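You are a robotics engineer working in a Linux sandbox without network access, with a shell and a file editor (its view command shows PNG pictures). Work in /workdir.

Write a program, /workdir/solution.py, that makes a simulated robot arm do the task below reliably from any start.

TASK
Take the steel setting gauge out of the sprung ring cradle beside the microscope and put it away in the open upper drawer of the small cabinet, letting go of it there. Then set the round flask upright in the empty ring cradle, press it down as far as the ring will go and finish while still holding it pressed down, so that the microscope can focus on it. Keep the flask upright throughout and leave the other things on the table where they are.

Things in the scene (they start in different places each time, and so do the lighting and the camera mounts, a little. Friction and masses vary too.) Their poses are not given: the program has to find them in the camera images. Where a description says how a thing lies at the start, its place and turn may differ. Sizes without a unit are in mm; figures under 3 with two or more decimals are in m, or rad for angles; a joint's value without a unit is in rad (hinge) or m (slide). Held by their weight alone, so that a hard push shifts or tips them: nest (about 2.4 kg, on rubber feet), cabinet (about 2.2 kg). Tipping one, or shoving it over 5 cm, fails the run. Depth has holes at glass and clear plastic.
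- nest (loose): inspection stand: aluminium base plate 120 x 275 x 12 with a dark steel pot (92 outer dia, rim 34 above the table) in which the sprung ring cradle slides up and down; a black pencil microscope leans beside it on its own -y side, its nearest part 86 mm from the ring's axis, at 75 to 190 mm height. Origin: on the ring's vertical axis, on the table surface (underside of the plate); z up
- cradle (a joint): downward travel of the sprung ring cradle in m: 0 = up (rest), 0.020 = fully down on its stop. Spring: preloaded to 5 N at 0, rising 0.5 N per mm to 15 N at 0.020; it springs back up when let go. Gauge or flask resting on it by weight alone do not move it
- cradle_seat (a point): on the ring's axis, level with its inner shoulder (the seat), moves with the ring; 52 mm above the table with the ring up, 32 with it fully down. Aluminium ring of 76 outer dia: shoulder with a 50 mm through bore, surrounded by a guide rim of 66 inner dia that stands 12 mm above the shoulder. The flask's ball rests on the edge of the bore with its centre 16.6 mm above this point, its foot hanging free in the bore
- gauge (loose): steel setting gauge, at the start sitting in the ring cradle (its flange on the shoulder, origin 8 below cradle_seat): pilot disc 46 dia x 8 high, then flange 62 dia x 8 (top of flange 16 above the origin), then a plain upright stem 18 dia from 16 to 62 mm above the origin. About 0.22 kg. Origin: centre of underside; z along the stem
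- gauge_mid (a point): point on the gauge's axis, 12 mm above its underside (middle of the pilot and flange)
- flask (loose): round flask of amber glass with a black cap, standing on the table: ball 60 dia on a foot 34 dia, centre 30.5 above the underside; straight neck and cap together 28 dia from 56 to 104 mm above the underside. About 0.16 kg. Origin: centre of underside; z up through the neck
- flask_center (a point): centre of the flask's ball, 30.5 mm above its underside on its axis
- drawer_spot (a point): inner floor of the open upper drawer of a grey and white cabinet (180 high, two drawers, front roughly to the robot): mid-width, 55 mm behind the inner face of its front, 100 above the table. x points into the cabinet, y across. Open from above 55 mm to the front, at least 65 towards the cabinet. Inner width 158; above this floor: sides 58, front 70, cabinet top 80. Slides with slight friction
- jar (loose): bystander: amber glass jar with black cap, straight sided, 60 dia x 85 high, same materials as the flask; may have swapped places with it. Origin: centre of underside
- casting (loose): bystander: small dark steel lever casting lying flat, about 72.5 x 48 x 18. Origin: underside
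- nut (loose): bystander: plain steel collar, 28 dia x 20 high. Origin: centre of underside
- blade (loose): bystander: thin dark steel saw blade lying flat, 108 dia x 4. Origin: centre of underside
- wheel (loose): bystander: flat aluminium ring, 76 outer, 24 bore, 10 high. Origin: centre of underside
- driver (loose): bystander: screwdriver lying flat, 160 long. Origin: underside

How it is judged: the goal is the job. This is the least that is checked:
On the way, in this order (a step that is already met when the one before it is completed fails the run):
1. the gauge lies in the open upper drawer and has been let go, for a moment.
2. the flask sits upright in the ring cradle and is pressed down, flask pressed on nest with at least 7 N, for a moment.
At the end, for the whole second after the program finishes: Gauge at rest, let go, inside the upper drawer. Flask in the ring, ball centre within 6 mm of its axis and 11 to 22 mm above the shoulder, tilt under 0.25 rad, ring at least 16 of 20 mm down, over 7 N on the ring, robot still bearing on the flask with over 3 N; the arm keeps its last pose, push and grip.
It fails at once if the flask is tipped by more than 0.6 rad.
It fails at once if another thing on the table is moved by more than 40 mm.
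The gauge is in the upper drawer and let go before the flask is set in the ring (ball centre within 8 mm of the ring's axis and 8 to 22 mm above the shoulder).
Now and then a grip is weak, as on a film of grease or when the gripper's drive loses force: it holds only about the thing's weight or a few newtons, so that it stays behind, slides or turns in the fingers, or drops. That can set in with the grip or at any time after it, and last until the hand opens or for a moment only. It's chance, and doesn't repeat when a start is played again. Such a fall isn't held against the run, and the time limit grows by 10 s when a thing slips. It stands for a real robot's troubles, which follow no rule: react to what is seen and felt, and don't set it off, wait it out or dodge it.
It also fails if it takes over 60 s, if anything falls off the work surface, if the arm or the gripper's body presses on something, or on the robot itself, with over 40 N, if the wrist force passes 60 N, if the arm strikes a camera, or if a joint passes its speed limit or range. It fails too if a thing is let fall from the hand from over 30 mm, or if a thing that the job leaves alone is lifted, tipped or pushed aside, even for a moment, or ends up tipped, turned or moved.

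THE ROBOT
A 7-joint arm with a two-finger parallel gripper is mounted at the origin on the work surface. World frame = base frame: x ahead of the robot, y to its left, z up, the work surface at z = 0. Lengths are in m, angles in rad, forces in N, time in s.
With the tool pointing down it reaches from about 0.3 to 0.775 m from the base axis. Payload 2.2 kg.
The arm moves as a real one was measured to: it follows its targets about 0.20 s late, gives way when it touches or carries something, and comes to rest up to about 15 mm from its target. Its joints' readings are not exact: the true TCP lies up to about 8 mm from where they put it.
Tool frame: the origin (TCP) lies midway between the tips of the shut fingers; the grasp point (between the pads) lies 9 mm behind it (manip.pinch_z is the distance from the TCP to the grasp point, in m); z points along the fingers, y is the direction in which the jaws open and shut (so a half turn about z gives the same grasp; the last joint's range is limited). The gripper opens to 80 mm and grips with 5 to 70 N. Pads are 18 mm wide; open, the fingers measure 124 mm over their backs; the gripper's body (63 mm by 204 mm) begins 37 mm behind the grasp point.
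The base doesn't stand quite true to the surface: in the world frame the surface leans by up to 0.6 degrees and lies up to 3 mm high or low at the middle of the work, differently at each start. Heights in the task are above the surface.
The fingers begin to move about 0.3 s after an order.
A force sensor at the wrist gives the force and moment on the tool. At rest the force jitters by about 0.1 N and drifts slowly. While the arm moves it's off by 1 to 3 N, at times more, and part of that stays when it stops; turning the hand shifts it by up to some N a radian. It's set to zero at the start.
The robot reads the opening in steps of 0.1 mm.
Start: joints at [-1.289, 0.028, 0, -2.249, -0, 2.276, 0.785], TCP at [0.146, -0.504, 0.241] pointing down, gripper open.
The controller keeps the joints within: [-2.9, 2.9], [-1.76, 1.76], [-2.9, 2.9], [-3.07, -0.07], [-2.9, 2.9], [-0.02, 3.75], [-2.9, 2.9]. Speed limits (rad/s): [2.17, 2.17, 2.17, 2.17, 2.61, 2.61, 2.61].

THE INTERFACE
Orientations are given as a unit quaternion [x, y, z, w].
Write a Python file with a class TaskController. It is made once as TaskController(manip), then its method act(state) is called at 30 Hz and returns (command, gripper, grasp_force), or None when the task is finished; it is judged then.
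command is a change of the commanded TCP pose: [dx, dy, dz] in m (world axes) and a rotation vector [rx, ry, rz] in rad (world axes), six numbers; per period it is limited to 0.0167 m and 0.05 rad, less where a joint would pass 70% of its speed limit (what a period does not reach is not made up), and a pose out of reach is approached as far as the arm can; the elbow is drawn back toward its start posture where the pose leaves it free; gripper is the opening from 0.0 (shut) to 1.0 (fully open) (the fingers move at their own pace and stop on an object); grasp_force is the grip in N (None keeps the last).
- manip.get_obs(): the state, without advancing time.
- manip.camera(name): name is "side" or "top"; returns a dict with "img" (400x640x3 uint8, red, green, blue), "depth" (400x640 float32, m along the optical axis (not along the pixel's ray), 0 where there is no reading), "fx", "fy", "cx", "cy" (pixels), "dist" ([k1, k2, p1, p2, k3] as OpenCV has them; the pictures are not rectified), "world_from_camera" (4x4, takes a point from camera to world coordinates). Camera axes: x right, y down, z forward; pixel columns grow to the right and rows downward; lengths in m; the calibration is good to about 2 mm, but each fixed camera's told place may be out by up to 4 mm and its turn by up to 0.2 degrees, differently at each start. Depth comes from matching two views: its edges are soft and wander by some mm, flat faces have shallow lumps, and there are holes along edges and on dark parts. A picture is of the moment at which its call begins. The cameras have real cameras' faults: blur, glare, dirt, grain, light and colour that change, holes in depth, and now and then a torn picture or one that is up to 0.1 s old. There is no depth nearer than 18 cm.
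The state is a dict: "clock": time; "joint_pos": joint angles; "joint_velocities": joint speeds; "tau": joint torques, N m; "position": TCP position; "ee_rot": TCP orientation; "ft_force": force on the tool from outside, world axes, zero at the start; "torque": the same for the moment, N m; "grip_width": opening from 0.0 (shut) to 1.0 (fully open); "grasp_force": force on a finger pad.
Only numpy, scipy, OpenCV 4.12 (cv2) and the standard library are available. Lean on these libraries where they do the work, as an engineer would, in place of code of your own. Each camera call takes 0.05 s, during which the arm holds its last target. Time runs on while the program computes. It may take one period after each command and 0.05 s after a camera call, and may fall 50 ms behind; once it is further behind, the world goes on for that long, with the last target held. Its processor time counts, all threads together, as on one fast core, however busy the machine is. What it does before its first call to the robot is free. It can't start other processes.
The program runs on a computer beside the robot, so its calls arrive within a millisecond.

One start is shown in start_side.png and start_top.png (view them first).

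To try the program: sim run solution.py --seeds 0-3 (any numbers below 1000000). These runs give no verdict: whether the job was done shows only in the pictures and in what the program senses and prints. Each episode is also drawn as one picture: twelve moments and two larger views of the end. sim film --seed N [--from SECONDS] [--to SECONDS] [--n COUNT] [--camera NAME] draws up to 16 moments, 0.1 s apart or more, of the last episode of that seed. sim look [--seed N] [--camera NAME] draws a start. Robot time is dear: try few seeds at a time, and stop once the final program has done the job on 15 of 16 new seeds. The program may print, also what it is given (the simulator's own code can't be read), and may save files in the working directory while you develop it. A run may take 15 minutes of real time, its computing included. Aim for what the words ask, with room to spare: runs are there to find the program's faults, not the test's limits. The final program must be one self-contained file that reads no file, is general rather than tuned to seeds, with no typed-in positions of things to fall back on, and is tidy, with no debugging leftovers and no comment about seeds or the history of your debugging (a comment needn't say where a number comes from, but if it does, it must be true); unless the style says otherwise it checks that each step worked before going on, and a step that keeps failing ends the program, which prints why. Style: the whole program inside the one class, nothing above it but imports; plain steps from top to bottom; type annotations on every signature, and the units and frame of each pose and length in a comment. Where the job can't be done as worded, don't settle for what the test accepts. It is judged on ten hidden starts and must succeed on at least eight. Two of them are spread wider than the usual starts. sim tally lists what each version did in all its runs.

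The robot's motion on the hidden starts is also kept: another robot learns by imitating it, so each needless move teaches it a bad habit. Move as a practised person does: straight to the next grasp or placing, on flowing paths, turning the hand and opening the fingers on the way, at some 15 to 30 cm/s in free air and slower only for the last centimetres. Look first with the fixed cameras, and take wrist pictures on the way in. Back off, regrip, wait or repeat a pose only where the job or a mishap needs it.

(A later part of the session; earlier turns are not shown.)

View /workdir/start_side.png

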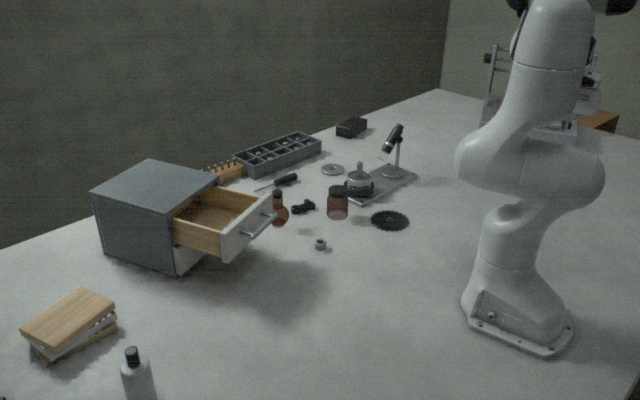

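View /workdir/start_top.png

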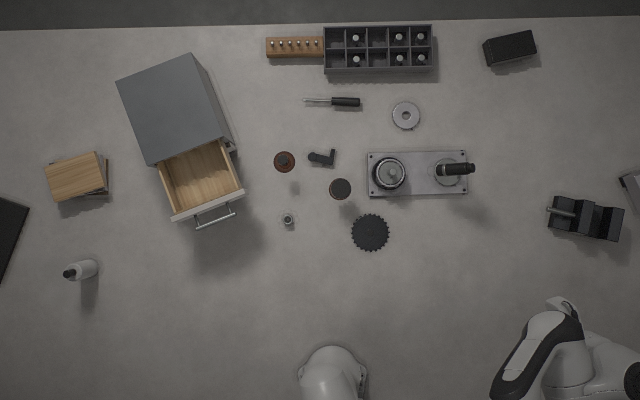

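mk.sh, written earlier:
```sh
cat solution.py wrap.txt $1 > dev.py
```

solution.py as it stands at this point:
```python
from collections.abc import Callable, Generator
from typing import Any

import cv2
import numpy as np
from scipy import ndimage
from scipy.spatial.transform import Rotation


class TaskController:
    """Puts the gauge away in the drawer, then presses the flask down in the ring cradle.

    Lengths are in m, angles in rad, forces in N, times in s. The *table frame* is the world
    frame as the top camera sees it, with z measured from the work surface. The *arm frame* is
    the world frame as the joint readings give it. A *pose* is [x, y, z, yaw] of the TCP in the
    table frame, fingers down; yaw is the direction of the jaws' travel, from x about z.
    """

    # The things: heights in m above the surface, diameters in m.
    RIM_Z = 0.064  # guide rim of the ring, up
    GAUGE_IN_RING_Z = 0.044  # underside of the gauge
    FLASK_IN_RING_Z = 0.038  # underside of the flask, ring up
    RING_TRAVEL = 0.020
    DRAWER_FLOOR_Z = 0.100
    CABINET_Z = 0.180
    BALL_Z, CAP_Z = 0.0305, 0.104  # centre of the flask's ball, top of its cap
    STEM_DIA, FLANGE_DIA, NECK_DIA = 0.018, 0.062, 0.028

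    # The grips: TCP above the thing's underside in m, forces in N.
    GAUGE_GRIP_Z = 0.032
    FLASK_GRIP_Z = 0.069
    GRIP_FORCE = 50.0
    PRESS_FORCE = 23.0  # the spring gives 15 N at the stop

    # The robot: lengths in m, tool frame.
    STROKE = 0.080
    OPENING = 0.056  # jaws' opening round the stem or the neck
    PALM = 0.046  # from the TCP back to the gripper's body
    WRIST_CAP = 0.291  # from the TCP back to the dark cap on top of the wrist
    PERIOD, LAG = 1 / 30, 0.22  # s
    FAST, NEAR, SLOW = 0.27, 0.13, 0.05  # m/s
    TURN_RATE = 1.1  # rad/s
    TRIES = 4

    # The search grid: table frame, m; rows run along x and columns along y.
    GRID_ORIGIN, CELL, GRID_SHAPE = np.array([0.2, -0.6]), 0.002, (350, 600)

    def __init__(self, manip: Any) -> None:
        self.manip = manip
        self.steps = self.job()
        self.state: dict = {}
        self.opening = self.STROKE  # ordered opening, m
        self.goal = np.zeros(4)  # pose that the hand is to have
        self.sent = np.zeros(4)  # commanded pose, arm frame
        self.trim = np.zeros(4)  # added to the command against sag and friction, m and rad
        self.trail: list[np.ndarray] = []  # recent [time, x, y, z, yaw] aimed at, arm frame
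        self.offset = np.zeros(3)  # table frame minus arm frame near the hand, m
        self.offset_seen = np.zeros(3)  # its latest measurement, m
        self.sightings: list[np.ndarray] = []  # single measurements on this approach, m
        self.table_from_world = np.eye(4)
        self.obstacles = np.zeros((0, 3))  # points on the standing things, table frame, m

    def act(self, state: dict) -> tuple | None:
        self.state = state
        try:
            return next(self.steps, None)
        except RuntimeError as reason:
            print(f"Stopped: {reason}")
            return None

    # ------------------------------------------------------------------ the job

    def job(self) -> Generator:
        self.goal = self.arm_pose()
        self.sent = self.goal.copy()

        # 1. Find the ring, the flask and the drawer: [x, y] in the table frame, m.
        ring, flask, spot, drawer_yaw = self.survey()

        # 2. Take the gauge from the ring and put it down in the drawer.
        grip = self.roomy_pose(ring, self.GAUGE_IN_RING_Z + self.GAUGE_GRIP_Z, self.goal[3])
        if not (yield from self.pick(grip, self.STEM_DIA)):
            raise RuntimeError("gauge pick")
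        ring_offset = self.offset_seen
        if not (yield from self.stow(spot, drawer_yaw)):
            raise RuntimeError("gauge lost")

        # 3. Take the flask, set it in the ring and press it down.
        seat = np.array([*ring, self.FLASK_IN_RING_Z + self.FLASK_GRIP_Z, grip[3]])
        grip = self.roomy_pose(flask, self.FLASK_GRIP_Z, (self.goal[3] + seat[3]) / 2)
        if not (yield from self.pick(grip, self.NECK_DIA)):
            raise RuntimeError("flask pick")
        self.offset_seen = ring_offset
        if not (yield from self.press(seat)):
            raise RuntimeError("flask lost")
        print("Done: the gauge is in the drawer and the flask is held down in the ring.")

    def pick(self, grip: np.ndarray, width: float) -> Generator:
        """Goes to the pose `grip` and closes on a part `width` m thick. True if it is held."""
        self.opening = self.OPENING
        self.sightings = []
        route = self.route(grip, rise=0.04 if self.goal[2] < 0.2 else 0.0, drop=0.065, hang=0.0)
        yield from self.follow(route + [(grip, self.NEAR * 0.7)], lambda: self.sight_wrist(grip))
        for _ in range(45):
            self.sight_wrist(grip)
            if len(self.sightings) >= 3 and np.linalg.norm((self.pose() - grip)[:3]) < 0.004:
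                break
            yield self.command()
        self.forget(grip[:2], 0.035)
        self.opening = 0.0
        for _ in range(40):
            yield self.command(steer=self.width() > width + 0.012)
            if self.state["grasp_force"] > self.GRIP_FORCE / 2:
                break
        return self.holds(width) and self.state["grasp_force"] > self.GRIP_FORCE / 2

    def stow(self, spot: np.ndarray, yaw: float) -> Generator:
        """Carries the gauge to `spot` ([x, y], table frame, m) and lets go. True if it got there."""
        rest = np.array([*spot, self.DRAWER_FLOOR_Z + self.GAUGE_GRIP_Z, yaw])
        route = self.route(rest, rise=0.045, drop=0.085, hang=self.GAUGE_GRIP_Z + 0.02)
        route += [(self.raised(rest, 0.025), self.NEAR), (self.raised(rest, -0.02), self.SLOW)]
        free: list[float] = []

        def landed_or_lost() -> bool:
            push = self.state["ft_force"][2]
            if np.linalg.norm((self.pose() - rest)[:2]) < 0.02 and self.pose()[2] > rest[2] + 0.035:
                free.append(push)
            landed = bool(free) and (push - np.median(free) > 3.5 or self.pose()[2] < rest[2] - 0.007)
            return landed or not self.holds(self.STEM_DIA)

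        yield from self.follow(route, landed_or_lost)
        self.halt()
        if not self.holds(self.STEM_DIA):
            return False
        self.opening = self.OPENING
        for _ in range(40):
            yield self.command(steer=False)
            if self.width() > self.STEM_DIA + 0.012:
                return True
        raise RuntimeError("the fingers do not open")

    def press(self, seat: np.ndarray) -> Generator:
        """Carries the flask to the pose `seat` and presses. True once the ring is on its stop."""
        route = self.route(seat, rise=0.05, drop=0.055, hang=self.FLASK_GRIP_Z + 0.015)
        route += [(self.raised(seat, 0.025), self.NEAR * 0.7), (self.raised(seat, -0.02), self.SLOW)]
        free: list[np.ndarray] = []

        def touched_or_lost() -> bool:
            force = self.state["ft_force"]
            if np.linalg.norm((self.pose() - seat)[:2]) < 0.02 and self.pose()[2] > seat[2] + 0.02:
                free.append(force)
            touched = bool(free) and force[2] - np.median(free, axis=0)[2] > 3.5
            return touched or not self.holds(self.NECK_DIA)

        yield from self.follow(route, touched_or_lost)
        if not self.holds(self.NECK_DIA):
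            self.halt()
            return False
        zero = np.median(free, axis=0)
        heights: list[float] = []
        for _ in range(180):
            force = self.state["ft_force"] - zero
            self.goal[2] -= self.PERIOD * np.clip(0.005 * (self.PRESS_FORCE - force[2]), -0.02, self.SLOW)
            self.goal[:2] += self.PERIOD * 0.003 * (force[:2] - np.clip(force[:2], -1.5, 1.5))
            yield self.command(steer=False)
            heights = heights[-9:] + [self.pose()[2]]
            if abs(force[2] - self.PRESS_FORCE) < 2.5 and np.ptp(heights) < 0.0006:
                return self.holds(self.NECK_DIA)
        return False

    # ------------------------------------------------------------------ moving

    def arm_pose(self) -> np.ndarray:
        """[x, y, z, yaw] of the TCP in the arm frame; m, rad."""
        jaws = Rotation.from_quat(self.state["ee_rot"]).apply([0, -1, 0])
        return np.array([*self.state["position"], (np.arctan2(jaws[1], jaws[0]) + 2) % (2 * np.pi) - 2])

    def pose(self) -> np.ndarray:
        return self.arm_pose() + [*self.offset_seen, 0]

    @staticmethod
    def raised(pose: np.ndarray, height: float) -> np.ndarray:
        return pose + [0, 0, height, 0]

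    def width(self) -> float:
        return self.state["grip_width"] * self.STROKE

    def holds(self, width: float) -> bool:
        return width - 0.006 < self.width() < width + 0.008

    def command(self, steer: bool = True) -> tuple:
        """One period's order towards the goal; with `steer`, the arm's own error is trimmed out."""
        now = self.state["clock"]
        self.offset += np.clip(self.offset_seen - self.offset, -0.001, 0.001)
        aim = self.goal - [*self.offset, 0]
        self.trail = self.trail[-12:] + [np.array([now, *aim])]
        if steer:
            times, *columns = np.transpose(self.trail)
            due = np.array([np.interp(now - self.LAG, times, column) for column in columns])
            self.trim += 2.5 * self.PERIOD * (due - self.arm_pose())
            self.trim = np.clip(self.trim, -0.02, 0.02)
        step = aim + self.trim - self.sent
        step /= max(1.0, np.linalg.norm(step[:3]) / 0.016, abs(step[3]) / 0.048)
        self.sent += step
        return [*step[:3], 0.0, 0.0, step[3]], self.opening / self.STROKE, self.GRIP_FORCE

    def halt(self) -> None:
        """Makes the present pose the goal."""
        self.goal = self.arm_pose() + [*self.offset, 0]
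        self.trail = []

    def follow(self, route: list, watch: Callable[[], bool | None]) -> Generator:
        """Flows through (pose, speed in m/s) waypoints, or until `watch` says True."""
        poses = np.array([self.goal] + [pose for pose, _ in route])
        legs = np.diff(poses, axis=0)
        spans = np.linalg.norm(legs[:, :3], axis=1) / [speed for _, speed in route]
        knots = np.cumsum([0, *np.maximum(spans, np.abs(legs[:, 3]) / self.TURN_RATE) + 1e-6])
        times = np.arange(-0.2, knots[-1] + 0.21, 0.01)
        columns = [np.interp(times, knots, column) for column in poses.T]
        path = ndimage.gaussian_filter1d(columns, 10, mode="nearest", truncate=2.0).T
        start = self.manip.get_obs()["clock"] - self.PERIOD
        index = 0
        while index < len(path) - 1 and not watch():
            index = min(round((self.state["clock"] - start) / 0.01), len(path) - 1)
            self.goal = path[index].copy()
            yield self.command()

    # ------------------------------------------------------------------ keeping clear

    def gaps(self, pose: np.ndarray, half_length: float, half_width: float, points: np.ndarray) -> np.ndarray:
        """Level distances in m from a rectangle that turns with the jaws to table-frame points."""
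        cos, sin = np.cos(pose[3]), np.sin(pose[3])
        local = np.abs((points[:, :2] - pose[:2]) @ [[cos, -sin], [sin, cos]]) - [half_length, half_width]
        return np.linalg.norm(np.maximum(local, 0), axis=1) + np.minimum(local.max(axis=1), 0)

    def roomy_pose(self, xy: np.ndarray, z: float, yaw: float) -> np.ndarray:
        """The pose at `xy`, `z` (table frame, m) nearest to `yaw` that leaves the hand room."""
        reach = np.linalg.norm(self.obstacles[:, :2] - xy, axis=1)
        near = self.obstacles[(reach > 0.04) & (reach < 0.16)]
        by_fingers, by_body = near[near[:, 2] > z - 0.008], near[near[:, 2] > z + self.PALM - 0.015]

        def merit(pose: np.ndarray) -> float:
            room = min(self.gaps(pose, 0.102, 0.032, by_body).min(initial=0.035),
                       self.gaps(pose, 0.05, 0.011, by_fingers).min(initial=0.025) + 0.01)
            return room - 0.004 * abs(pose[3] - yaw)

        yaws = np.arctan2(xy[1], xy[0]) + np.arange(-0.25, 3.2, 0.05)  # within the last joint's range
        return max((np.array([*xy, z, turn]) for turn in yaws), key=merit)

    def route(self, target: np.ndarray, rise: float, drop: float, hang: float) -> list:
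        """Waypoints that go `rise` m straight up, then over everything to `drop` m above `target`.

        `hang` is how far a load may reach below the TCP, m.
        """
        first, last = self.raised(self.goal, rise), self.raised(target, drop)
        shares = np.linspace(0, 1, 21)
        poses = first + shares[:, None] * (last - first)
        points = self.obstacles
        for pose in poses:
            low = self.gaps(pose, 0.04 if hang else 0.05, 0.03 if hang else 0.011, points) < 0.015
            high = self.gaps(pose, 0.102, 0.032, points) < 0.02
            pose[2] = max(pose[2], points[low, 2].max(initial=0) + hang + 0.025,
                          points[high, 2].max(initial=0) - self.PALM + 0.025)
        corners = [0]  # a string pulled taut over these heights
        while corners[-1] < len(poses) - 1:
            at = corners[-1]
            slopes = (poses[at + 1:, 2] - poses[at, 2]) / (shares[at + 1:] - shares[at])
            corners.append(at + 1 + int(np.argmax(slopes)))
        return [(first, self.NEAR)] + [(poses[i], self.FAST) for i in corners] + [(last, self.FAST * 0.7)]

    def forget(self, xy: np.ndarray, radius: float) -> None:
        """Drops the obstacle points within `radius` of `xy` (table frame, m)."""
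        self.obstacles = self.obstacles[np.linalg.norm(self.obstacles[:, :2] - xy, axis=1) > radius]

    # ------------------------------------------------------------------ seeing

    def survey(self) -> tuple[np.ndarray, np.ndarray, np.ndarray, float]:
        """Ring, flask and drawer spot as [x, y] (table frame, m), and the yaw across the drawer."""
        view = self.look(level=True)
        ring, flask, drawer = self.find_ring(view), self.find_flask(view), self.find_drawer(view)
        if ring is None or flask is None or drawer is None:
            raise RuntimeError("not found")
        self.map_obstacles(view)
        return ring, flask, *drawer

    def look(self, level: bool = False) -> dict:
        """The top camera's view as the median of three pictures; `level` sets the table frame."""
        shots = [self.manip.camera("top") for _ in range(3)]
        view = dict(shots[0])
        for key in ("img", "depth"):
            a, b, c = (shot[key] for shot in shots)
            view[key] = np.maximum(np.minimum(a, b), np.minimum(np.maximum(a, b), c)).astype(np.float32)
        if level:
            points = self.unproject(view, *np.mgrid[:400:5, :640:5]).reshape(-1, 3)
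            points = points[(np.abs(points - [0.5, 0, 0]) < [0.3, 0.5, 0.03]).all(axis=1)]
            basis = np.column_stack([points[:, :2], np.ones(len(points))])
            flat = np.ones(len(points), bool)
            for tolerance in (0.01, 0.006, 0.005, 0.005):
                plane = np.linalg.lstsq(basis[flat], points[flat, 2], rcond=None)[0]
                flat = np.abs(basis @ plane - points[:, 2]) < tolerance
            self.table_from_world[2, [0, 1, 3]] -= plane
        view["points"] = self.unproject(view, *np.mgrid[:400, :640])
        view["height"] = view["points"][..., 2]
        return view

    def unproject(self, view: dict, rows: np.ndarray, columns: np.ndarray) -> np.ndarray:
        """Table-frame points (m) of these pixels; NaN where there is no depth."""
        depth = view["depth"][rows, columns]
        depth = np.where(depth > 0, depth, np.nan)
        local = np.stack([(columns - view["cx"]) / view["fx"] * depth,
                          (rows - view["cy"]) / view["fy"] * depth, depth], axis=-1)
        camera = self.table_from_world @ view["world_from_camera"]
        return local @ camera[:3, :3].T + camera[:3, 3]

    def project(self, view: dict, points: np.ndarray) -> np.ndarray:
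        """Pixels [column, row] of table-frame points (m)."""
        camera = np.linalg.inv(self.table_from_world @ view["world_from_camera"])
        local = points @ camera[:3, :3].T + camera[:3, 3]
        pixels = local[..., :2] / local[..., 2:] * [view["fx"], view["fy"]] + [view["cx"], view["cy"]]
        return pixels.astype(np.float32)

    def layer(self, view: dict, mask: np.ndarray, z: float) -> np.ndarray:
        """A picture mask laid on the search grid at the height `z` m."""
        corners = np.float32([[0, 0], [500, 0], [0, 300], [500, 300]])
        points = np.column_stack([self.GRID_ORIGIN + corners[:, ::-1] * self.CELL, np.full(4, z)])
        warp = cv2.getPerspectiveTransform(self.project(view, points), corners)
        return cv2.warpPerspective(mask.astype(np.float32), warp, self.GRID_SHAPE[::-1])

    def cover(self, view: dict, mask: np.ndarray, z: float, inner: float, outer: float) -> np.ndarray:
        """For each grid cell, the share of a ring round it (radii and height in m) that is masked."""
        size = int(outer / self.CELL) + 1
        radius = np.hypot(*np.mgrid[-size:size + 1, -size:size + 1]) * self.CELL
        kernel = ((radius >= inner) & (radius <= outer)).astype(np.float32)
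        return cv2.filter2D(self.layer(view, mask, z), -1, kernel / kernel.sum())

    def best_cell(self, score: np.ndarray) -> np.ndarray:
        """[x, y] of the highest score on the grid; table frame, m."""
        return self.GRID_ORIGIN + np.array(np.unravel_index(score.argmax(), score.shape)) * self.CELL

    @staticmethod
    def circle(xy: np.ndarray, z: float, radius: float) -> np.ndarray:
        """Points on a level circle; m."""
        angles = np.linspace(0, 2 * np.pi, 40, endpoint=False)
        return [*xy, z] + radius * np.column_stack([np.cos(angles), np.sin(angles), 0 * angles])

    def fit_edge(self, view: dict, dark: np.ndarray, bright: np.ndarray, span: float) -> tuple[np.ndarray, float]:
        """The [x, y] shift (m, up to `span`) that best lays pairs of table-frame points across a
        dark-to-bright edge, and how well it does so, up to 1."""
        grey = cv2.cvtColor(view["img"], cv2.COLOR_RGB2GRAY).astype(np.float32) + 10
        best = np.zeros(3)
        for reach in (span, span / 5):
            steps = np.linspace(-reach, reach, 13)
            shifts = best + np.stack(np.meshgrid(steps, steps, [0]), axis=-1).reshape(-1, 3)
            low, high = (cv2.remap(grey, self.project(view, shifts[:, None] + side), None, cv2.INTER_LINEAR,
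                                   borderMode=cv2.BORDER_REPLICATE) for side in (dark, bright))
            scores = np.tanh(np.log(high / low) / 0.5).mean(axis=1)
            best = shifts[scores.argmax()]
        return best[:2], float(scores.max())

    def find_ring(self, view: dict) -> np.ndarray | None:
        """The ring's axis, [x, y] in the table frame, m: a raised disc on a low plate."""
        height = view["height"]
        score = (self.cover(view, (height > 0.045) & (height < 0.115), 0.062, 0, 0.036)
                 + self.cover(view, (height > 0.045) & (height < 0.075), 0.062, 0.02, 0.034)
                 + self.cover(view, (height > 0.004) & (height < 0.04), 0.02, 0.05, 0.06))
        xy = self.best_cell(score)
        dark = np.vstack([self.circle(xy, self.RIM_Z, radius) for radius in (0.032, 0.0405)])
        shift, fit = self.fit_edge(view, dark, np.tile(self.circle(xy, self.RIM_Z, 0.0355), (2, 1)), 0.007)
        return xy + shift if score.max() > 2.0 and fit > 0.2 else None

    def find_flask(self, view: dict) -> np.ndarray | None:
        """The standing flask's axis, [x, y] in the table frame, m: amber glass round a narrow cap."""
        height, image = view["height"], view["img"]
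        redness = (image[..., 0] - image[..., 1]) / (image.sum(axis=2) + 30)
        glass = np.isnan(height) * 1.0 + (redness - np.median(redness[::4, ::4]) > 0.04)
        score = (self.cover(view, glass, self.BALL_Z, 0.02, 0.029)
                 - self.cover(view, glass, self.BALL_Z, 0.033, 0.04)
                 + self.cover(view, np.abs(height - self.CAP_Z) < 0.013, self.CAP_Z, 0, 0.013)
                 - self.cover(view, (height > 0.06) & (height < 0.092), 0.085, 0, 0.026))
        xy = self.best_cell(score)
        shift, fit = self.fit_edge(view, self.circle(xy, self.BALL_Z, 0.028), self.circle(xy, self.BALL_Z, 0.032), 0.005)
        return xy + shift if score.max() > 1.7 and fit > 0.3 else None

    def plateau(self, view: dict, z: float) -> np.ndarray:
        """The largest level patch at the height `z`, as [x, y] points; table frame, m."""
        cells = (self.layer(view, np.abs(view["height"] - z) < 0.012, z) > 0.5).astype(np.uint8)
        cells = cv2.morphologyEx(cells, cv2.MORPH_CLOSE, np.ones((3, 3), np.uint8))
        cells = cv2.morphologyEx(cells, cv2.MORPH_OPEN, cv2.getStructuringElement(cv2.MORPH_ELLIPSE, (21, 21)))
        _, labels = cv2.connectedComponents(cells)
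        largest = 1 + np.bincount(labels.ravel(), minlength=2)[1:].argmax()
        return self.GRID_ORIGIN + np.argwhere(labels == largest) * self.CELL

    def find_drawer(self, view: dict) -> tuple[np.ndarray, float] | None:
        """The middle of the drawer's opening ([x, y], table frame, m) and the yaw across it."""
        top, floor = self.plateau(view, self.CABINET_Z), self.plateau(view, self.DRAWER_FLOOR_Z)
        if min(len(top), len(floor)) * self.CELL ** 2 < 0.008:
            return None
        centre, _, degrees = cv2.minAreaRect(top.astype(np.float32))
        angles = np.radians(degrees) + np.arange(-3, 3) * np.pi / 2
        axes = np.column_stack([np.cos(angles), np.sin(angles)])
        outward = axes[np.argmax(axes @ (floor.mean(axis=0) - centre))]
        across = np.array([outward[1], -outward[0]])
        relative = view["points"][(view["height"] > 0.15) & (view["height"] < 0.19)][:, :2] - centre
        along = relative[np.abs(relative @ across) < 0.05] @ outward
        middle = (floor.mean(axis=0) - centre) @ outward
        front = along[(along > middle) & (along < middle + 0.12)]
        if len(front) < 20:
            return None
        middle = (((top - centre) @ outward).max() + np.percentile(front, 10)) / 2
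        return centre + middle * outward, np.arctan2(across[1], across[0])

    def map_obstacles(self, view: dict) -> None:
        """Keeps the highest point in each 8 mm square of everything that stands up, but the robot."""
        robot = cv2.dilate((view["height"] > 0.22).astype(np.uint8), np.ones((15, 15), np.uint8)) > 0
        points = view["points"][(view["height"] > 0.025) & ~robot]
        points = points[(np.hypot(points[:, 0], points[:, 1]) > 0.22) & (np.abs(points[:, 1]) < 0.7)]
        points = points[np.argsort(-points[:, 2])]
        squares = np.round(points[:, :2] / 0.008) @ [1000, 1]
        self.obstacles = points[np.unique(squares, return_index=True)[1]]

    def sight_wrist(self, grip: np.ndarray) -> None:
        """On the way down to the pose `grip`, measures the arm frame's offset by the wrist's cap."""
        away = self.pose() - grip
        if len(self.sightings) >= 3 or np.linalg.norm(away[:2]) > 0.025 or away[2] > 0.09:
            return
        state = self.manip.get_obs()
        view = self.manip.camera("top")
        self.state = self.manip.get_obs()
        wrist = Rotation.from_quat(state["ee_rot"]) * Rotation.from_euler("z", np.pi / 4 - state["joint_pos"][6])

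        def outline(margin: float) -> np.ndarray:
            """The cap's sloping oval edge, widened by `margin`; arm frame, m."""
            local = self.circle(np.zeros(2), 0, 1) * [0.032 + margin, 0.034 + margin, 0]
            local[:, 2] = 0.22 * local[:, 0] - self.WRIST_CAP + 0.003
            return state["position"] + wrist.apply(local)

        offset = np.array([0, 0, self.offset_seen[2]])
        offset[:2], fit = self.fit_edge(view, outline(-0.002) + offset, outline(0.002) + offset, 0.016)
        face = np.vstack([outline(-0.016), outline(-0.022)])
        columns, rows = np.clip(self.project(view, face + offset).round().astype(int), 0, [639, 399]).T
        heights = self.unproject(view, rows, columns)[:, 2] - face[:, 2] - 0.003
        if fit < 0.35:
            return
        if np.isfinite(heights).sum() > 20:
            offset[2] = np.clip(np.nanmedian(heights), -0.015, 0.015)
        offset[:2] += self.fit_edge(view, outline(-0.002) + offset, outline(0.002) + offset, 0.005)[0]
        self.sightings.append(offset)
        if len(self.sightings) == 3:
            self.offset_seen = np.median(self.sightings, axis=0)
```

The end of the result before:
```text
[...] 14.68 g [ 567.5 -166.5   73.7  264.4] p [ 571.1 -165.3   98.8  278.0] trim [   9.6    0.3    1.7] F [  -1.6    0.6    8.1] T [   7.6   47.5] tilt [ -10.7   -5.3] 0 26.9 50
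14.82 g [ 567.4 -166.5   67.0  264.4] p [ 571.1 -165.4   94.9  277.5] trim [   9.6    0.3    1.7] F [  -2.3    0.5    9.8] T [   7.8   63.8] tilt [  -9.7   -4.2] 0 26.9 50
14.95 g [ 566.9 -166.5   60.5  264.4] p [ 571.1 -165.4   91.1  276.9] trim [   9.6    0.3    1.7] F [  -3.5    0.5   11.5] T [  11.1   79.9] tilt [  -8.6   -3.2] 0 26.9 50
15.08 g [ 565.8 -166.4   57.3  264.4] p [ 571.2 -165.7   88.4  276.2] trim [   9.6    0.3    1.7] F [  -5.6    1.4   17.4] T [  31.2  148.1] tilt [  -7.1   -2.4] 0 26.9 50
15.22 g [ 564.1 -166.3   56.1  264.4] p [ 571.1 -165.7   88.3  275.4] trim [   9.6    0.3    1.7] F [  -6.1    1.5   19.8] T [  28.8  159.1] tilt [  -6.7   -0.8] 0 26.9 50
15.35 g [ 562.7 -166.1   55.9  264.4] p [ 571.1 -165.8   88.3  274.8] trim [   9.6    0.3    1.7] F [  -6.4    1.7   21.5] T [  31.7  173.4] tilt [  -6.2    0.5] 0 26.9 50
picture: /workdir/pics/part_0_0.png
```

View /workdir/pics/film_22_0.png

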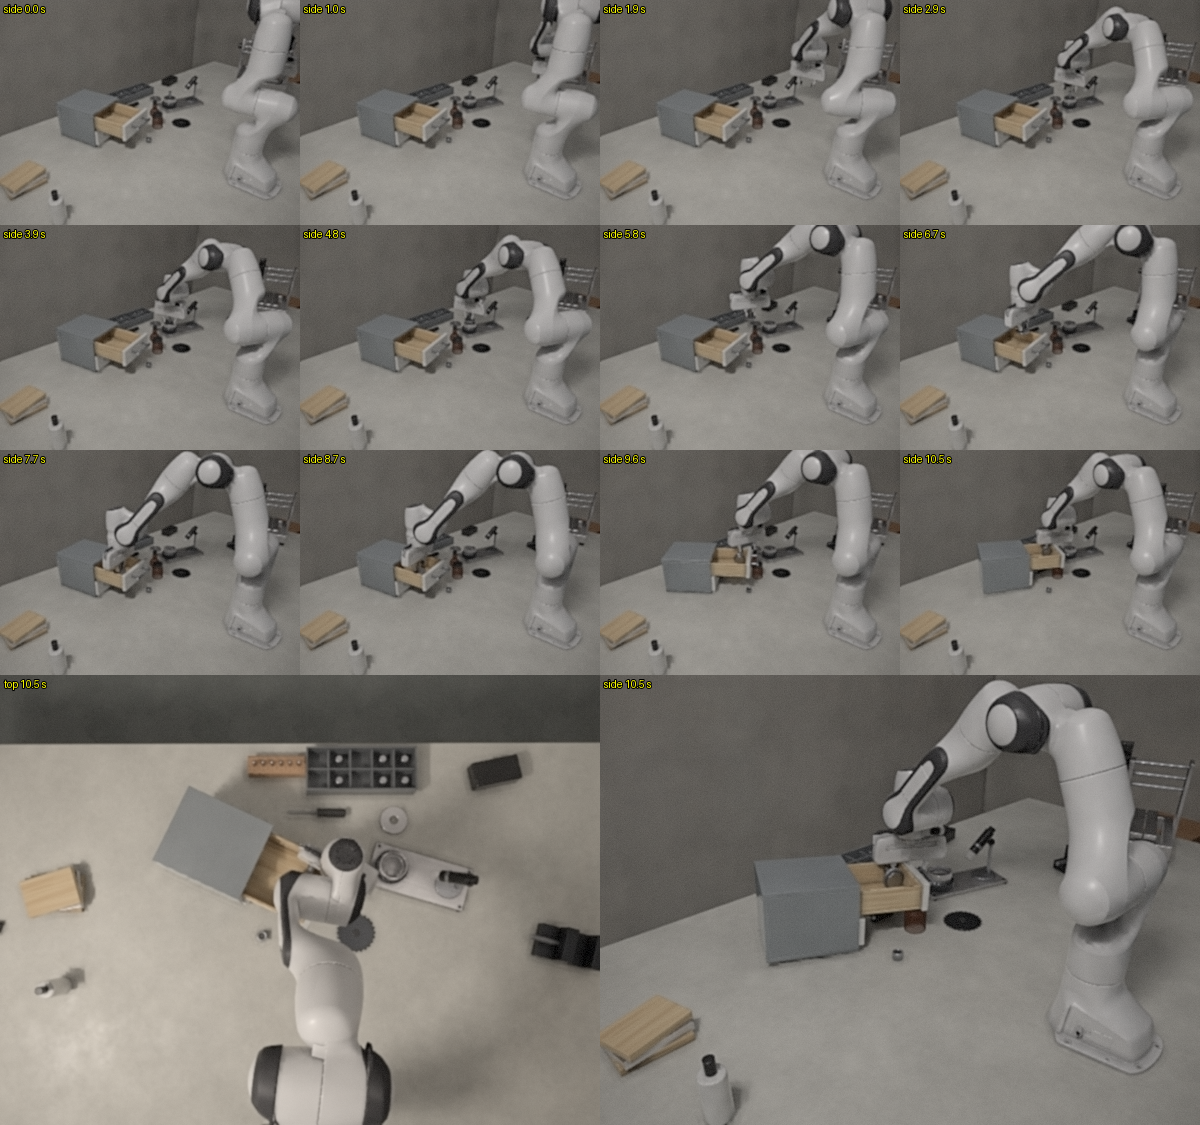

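```bash
cd /workdir; cat > kin.py <<'E'
import numpy as np,pickle,sys,cv2
from scipy.spatial.transform import Rotation as R
A=[0,0,0,.0825,-.0825,0,.088];D=[.333,0,.316,0,.384,0,.107+.1122];AL=np.array([0,-1,1,1,-1,1,1])*np.pi/2
def fk(q):
    T=np.eye(4);Z=[];O=[]
    for a,d,al,t in zip(A,D,AL,q):
        ca,sa,c,s=np.cos(al),np.sin(al),np.cos(t),np.sin(t)
        T=T@np.array([[c,-s,0,a],[s*ca,c*ca,-sa,-d*sa],[s*sa,c*sa,ca,d*ca],[0,0,0,1]]);Z.append(T[:3,2]);O.append(T[:3,3])
    Z=np.array(Z);J=np.vstack([np.cross(Z,T[:3,3]-np.array(O)).T,Z.T])
    return T,J
def targets(log):
    q=log[0]['joint_pos'].copy();q0=q.copy();out=[]
    for l in log:
        s=l['sent'];Rt=R.from_euler('z',s[3]-np.pi/2)*R.from_euler('x',np.pi)*R.from_euler('z',np.pi/4)
        for _ in range(4):
            T,J=fk(q);e=np.r_[s[:3]-T[:3,3],(Rt*R.from_matrix(T[:3,:3]).inv()).as_rotvec()]
            q=q+np.linalg.solve(np.vstack([J,np.eye(7)[2]]),np.r_[e,l['joint_pos'][2]-q[2]])
        out.append(q)
    return np.array(out)
if __name__=='__main__':
  log=pickle.load(open(sys.argv[1],'rb'))[0][1:]
  print(fk(log[50]['joint_pos'])[0][:3,3]-log[50]['position'])
  t=np.array([l['clock'] for l in log]);q=np.array([l['joint_pos'] for l in log]);qt=targets(log)
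  im=np.full((7*220,1800,3),255,np.uint8)
  for j in range(7):
    k=t<13.5
    v=np.gradient(qt[:,j],t)
    for tau in np.arange(.1,.3,.02):
        e=np.interp(t-tau,t,qt[:,j])-q[:,j]; vv=np.interp(t-tau,t,v); X=np.c_[np.tanh(vv/.02),np.ones(len(t))]
        c=np.linalg.lstsq(X[k],e[k],rcond=None)[0]; r=(e-X@c)[k].std()
        if tau==.1 or r<b[0]: b=(r,tau,c,e,vv)
    print(j,np.round(b[0],4),round(b[1],2),b[2].round(4),b[3][k].std().round(4),np.ptp(q[:,j]).round(2))
    for y,col in ((b[3]*3000,(0,0,255)),(b[4]*100,(255,0,0)),(0*t,(0,0,0))):
        cv2.polylines(im,[np.int32(np.c_[t*110,j*220+110-y])],False,col)
  cv2.imwrite('pics/a.png',im)
E
python3 kin.py logs/1901546646.pk;python3 kin.py logs/1901165692.pk
```

View /workdir/pics/a.png

```text
[-2.77555756e-16 -3.88578059e-16 -2.77555756e-17]
0 0.0147 0.28 [-0.0021 -0.004 ] 0.0148 1.73
1 0.0131 0.28 [ 0.0123 -0.0054] 0.0174 0.72
2 0.0048 0.1 [-0.0099  0.    ] 0.0103 0.56
3 0.0211 0.28 [0.0129 0.0031] 0.0242 0.85
4 0.0213 0.28 [-0.0017 -0.0022] 0.0213 0.31
5 0.0139 0.28 [0.0088 0.0006] 0.0159 0.41
6 0.0154 0.28 [ 0.0025 -0.0053] 0.0155 0.83
[-3.33066907e-16 -4.99600361e-16 -2.22044605e-16]
0 0.0204 0.28 [-0.0043 -0.0038] 0.0207 1.48
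1 0.0131 0.28 [ 0.0087 -0.0057] 0.0154 0.59
2 0.0059 0.1 [-0.0113 -0.0004] 0.0119 0.5
3 0.0172 0.28 [0.0132 0.0011] 0.0207 0.54
4 0.0222 0.28 [-0.0013 -0.005 ] 0.0222 0.24
5 0.012 0.26 [0.0077 0.0027] 0.0137 0.32
6 0.0152 0.26 [0.0031 0.0027] 0.0155 1.16
```

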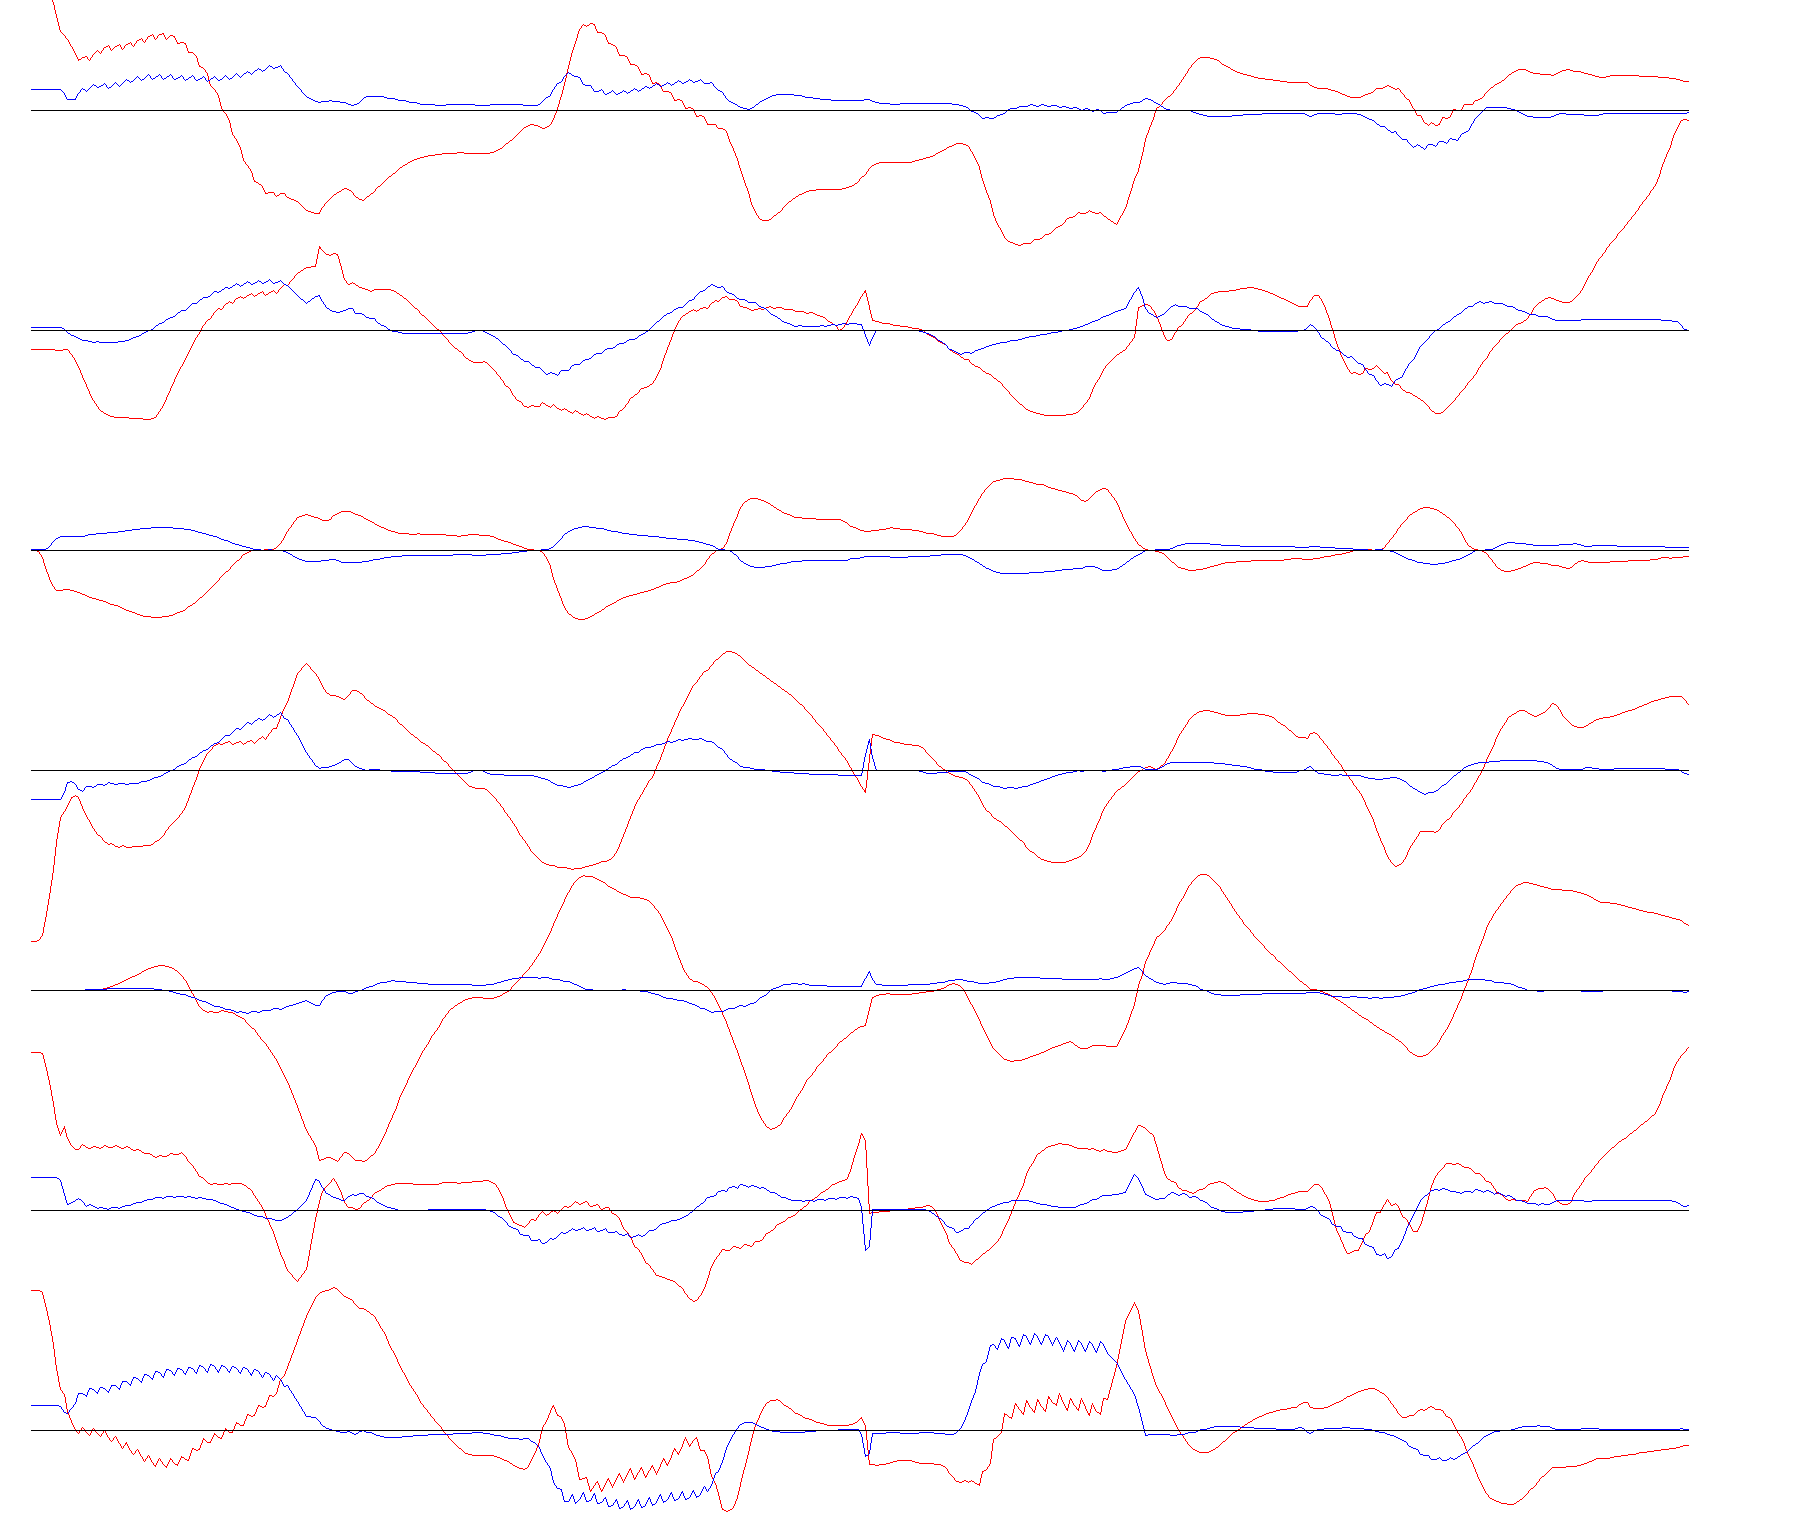

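```bash
cd /workdir; cat > fit.py <<'E'
from kin import *
from scipy import signal
np.set_printoptions(precision=4,suppress=True,linewidth=200)
data=[]
for f,T in (('logs/1901546646.pk',14.5),('logs/1901165692.pk',13.6)):
    log=pickle.load(open(f,'rb'))[0]
    t=np.array([l['clock'] for l in log]);t[0]=t[1]-1/30
    s=np.array([l['sent'][:3] for l in log]);p=np.array([l['position'] for l in log]);qd=np.array([l['joint_velocities'] for l in log])
    J=np.array([fk(l['joint_pos'])[1] for l in log]);w=np.array([l['grasp_force']>20 for l in log])
    data.append((t,s,p,qd,J,w,(t>1)&(t<T)))
for mode in('none','joint','cart'):
  res=[]
  for dl in (.04,.08,.12,.16,.2,.22):
   for tc in (0,.04,.08,.12,.16):
    for eps in (.01,.04):
      X=[];Y=[]
      for t,s,p,qd,J,w,k in data:
        tt=np.arange(t[0],t[-1],.005);u=np.array([np.interp(tt-dl,t,c) for c in s.T]).T
        if tc: a=.005/(tc+.005);u=signal.lfilter([a],[1,a-1],u-u[0],axis=0)+u[0]
        e=np.array([np.interp(t,tt,c) for c in u.T]).T-p
        sg=np.zeros_like(qd);z=np.zeros(7);q=np.cumsum(qd,0)/30
        for i in range(len(t)): z=np.clip(z+qd[i]/30/(eps/4),-1,1);sg[i]=z
        M=J[:,:3] if mode=='joint' else np.linalg.pinv(J).transpose(0,2,1)[:,:3]
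        F=M*sg[:,None]*(mode!='none');F=np.concatenate([F,(w[:,None]*[0,0,1.])[...,None]],2)
        X.append(F[k].reshape(-1,8));Y.append(e[k].ravel())
      X=np.vstack(X);Y=np.concatenate(Y);c=np.linalg.lstsq(X,Y,rcond=None)[0];r=(Y-X@c)
      res.append((r.std(),dl,tc,eps,r.reshape(-1,3).std(0),c))
  for r in sorted(res,key=lambda r:r[0])[:3]: print(mode,*r)
E
python3 fit.py
```

```text
none 0.0055945726175771525 0.22 0 0.01 [0.0074 0.004  0.0047] [0.     0.     0.     0.     0.     0.     0.     0.0066]
none 0.0055945726175771525 0.22 0 0.04 [0.0074 0.004  0.0047] [0.     0.     0.     0.     0.     0.     0.     0.0066]
none 0.005689469716245992 0.2 0.04 0.01 [0.0071 0.0056 0.0038] [0.     0.     0.     0.     0.     0.     0.     0.0062]
joint 0.003603192547637681 0.22 0.04 0.04 [0.0043 0.0031 0.0032] [-0.0097  0.0046 -0.0104  0.0053  0.0177  0.0163  0.      0.0054]
joint 0.0036049183416181694 0.16 0.12 0.04 [0.0037 0.0037 0.0033] [-0.0134  0.0024 -0.0141  0.004   0.0217  0.0161  0.      0.0049]
joint 0.0036079651346951156 0.2 0.08 0.04 [0.0037 0.0036 0.0034] [-0.0135  0.0025 -0.0142  0.0038  0.0194  0.0161  0.      0.005 ]
cart 0.002762644445873593 0.2 0.04 0.04 [0.0032 0.0024 0.0025] [-0.0018  0.0021 -0.0088  0.0005  0.0002 -0.0004  0.0002  0.0058]
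cart 0.0028365486493183707 0.2 0.04 0.01 [0.003  0.0028 0.0026] [-0.0019  0.0019 -0.0075  0.0007  0.0004 -0.0004  0.0001  0.0057]
cart 0.002841153465974978 0.16 0.08 0.04 [0.0033 0.0026 0.0026] [-0.0019  0.0021 -0.0089  0.0005  0.0001 -0.0005  0.0002  0.0058]
```

```bash
cd /workdir; python3 - <<'E'
s=open('solution.py').read()
def rep(a,b):
    global s
    assert a in s,a
    s=s.replace(a,b)
rep("""        self.trail = self.trail[-12:] + [np.array([now, *aim])]
        if steer:
            times, *columns = np.transpose(self.trail)
            due = np.array([np.interp(now - self.LAG, times, column) for column in columns])
            self.trim += 2.5 * self.PERIOD * (due - self.arm_pose())
            self.trim = np.clip(self.trim, -0.02, 0.02)
""","""        if steer and self.trail:
            times, *columns = np.transpose(self.trail)
            due = np.array([np.interp(now - self.LAG, times, column) for column in columns])
            self.trim += 0.22 * (np.clip(due - self.arm_pose(), -0.022, 0.022) - self.trim)
""")
rep("        self.sent += step\n","        self.sent += step\n        self.trail = self.trail[-12:] + [np.array([now, *self.sent])]\n")
rep("""        self.goal = self.arm_pose() + [*self.offset, 0]
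        self.trail = []
""","""        self.goal = self.arm_pose() + [*self.offset, 0]
""")
a=s.index("        times = np.arange(-0.2, knots"); b=s.index("    # ------------------------------------------------------------------ keeping")
s=s[:a]+'''        times = np.arange(-0.24, knots[-1] + 0.25, 0.01)
        columns = [np.interp(times, knots, column) for column in poses.T]
        columns = ndimage.gaussian_filter1d(columns, 12, mode="nearest", truncate=2.0)
        self.state = self.manip.get_obs()
        start = self.state["clock"] - times[0] - self.PERIOD
        elapsed = times[0]
        while elapsed < times[-1] and not watch():
            elapsed = self.state["clock"] - start
            self.goal = np.array([np.interp(elapsed, times, column) for column in columns])
            yield self.command()

'''+s[b:]
rep("""        self.map_obstacles(view)
""","""        self.map_obstacles(view, ring, *drawer)
""")
rep("def map_obstacles(self, view: dict) -> None:","def map_obstacles(self, view: dict, ring: np.ndarray, spot: np.ndarray, yaw: float) -> None:")
rep("""        points = points[np.argsort(-points[:, 2])]
""","""        # Depth rounds off the drawer's thin walls and the microscope, so their shapes are added.
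        across, along = np.mgrid[-0.09:0.091:0.01, -0.075:0.076:0.01].reshape(2, -1)
        drawer = [*spot, 0.17] + Rotation.from_euler("z", yaw).apply(np.column_stack([across, along, 0 * along]))
        tube = points[(np.abs(np.linalg.norm(points[:, :2] - ring, axis=1) - 0.15) < 0.05) & (points[:, 2] > 0.12)
                      & (np.linalg.norm(points[:, :2] - spot, axis=1) > 0.16)]
        if len(tube):
            towards = np.median(tube[:, :2], axis=0) - ring
            towards /= np.linalg.norm(towards)
            tube = np.vstack([self.circle(ring + towards * reach, min(reach + 0.02, 0.19), 0.017)[::4]
                              for reach in np.arange(0.103, 0.21, 0.01)])
        points = np.vstack([points, drawer, tube])
        points = points[np.argsort(-points[:, 2])]
""")
rep("""            self.goal[:2] += self.PERIOD * 0.003 * (force[:2] - np.clip(force[:2], -1.5, 1.5))
""","""            torque = self.state["torque"] - zero_torque
            side = np.array([-torque[1], torque[0]]) / 0.27
            self.goal[:2] += self.PERIOD * 0.007 * (side - np.clip(side, -0.5, 0.5))
""")
rep("free.append(force)","free.append(np.r_[force, self.state['torque']])")
rep("zero = np.median(free, axis=0)","zero, zero_torque = np.median(free, axis=0).reshape(2, 3)")
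rep("and np.ptp(heights) < 0.0006:","and np.ptp(heights) < 0.0006 and np.linalg.norm(side) < 4:")
open('solution.py','w').write(s)
E
sh mk.sh; sim run dev.py --seeds 0-3
```

```text
seed 0: ran (17.03 s, 0.12 s of it while the program computed)
  peaks (forces smoothed over 0.04 s; joint_speed as a share of its limit): {'wrist_N': 21.61, 'joint_speed': 0.29}
  printed:
    4.32 pick True [ 620.4 -228.4   76.   297.3] err [ 1.9 -0.7 -2.3 -0. ] w 17.0 gf 50 sight [ 2.7 -1.1  0.9] [ 3.  -0.6  1.1] [ 3.  -0.7  1.4]
    8.62 stow True [ 537.9  220.2  131.8 1898. ]
    12.00 pick True [ 591.8  -71.    69.  1080.6] err [ 2.3  0.7 -1.2 -7.2] w 27.3 gf 25 sight [3.9 0.4 0.6] [ 3.7 -0.3 -0.2] [ 3.6 -0.3  0.7]
    15.63 press True [  3.4  -0.8 -22.7  -5.7]
    Done: the gauge is in the drawer and the flask is held down in the ring.
    15.63 END pose [ 623.7 -229.1   84.3  291.6] F [-2.4  1.5 20.5] w 26.9 gf 50
    /workdir/logs/2037106895.pk
seed 1: ran (17.36 s, 0.11 s of it while the program computed)
  peaks (forces smoothed over 0.04 s; joint_speed as a share of its limit): {'wrist_N': 21.98, 'joint_speed': 0.35}
  printed:
    4.28 pick True [ 567.  -166.5   76.   264.4] err [ 3.1 -1.1 -2.8 -1.9] w 17.0 gf 50 sight [-3.7  5.7  1.3] [-3.   5.7 -0. ] [-3.2  6.   1.5]
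    8.41 stow True [ 597.3  192.2  128.3 2000.8]
    12.12 pick True [609.2  31.8  69.  402.2] err [ 2.4  1.2 -1.3 -6.5] w 27.3 gf 27 sight [-2.3  4.8 -0.6] [-3.   4.8  1.1] [-3.   4.8  1.4]
    15.96 press True [  3.6   0.3 -22.3   3.9]
    Done: the gauge is in the drawer and the flask is held down in the ring.
    15.96 END pose [ 570.5 -166.2   84.7  268.3] F [-2.9  1.3 21. ] w 26.9 gf 50
    /workdir/logs/2037540580.pk
seed 2: ran (15.24 s, 0.09 s of it while the program computed)
  peaks (forces smoothed over 0.04 s; joint_speed as a share of its limit): {'wrist_N': 4.12, 'joint_speed': 0.32}
  printed:
    3.96 pick True [ 557.2 -304.9   76.   299.2] err [ 1.7 -1.9 -2.6  1.9] w 17.0 gf 50 sight [-3.4 -4.9  2.6] [3.8 0.3 2.9] [3.6 0.6 4.2]
    8.96 stow True [ 613.7  369.   132.8 1893.6]
    13.04 pick True [ 609.7 -129.3   69.  1091. ] err [ 2.9  0.6 -1.7 -4.3] w 27.3 gf 25 sight [4.4 0.4 1. ] [4.2 0.  2. ] [2.4 6.2 8.4]
    13.84 press False [ 58.2 165.1   6.4 754.2]
    Stopped: flask lost
    13.84 END pose [ 615.4 -139.8  113.4 1053.4] F [ 0.9  0.8 -0.1] w 21.4 gf 0
    /workdir/logs/2046476972.pk
seed 3: ran (17.86 s, 0.11 s of it while the program computed)
  peaks (forces smoothed over 0.04 s; joint_speed as a share of its limit): {'wrist_N': 23.21, 'joint_speed': 0.38}
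  printed:
    3.81 pick True [ 438.1 -213.6   76.   296.4] err [ 2.7 -1.8 -3.1  2. ] w 17.0 gf 50 sight [ 0.7 -1.9  6. ] [ 0.7 -2.1  5.8] [-1.9 -4.   5.5]
    8.11 stow True [ 625.8  222.5  132.5 1993.5]
    12.96 pick True [ 443.2 -102.8   69.  1172. ] err [-0.4  0.3  0.4 -1. ] w 27.3 gf 25 sight [ 0.9 -3.   2.9] [ 0.9 -3.   3.7] [ 0.9 -2.8  4.7]
    16.46 press True [  3.2   3.  -19.   -2.1]
    Done: the gauge is in the drawer and the flask is held down in the ring.
    16.46 END pose [ 441.3 -210.6   88.   294.3] F [-2.8  1.4 20.8] w 26.9 gf 50
    /workdir/logs/2038100265.pk
seed 0 drawn, picture: /workdir/pics/film_26_0.png
seed 1 drawn, picture: /workdir/pics/film_26_1.png
seed 2 drawn, picture: /workdir/pics/film_26_2.png
seed 3 drawn, picture: /workdir/pics/film_26_3.png
4 run
```

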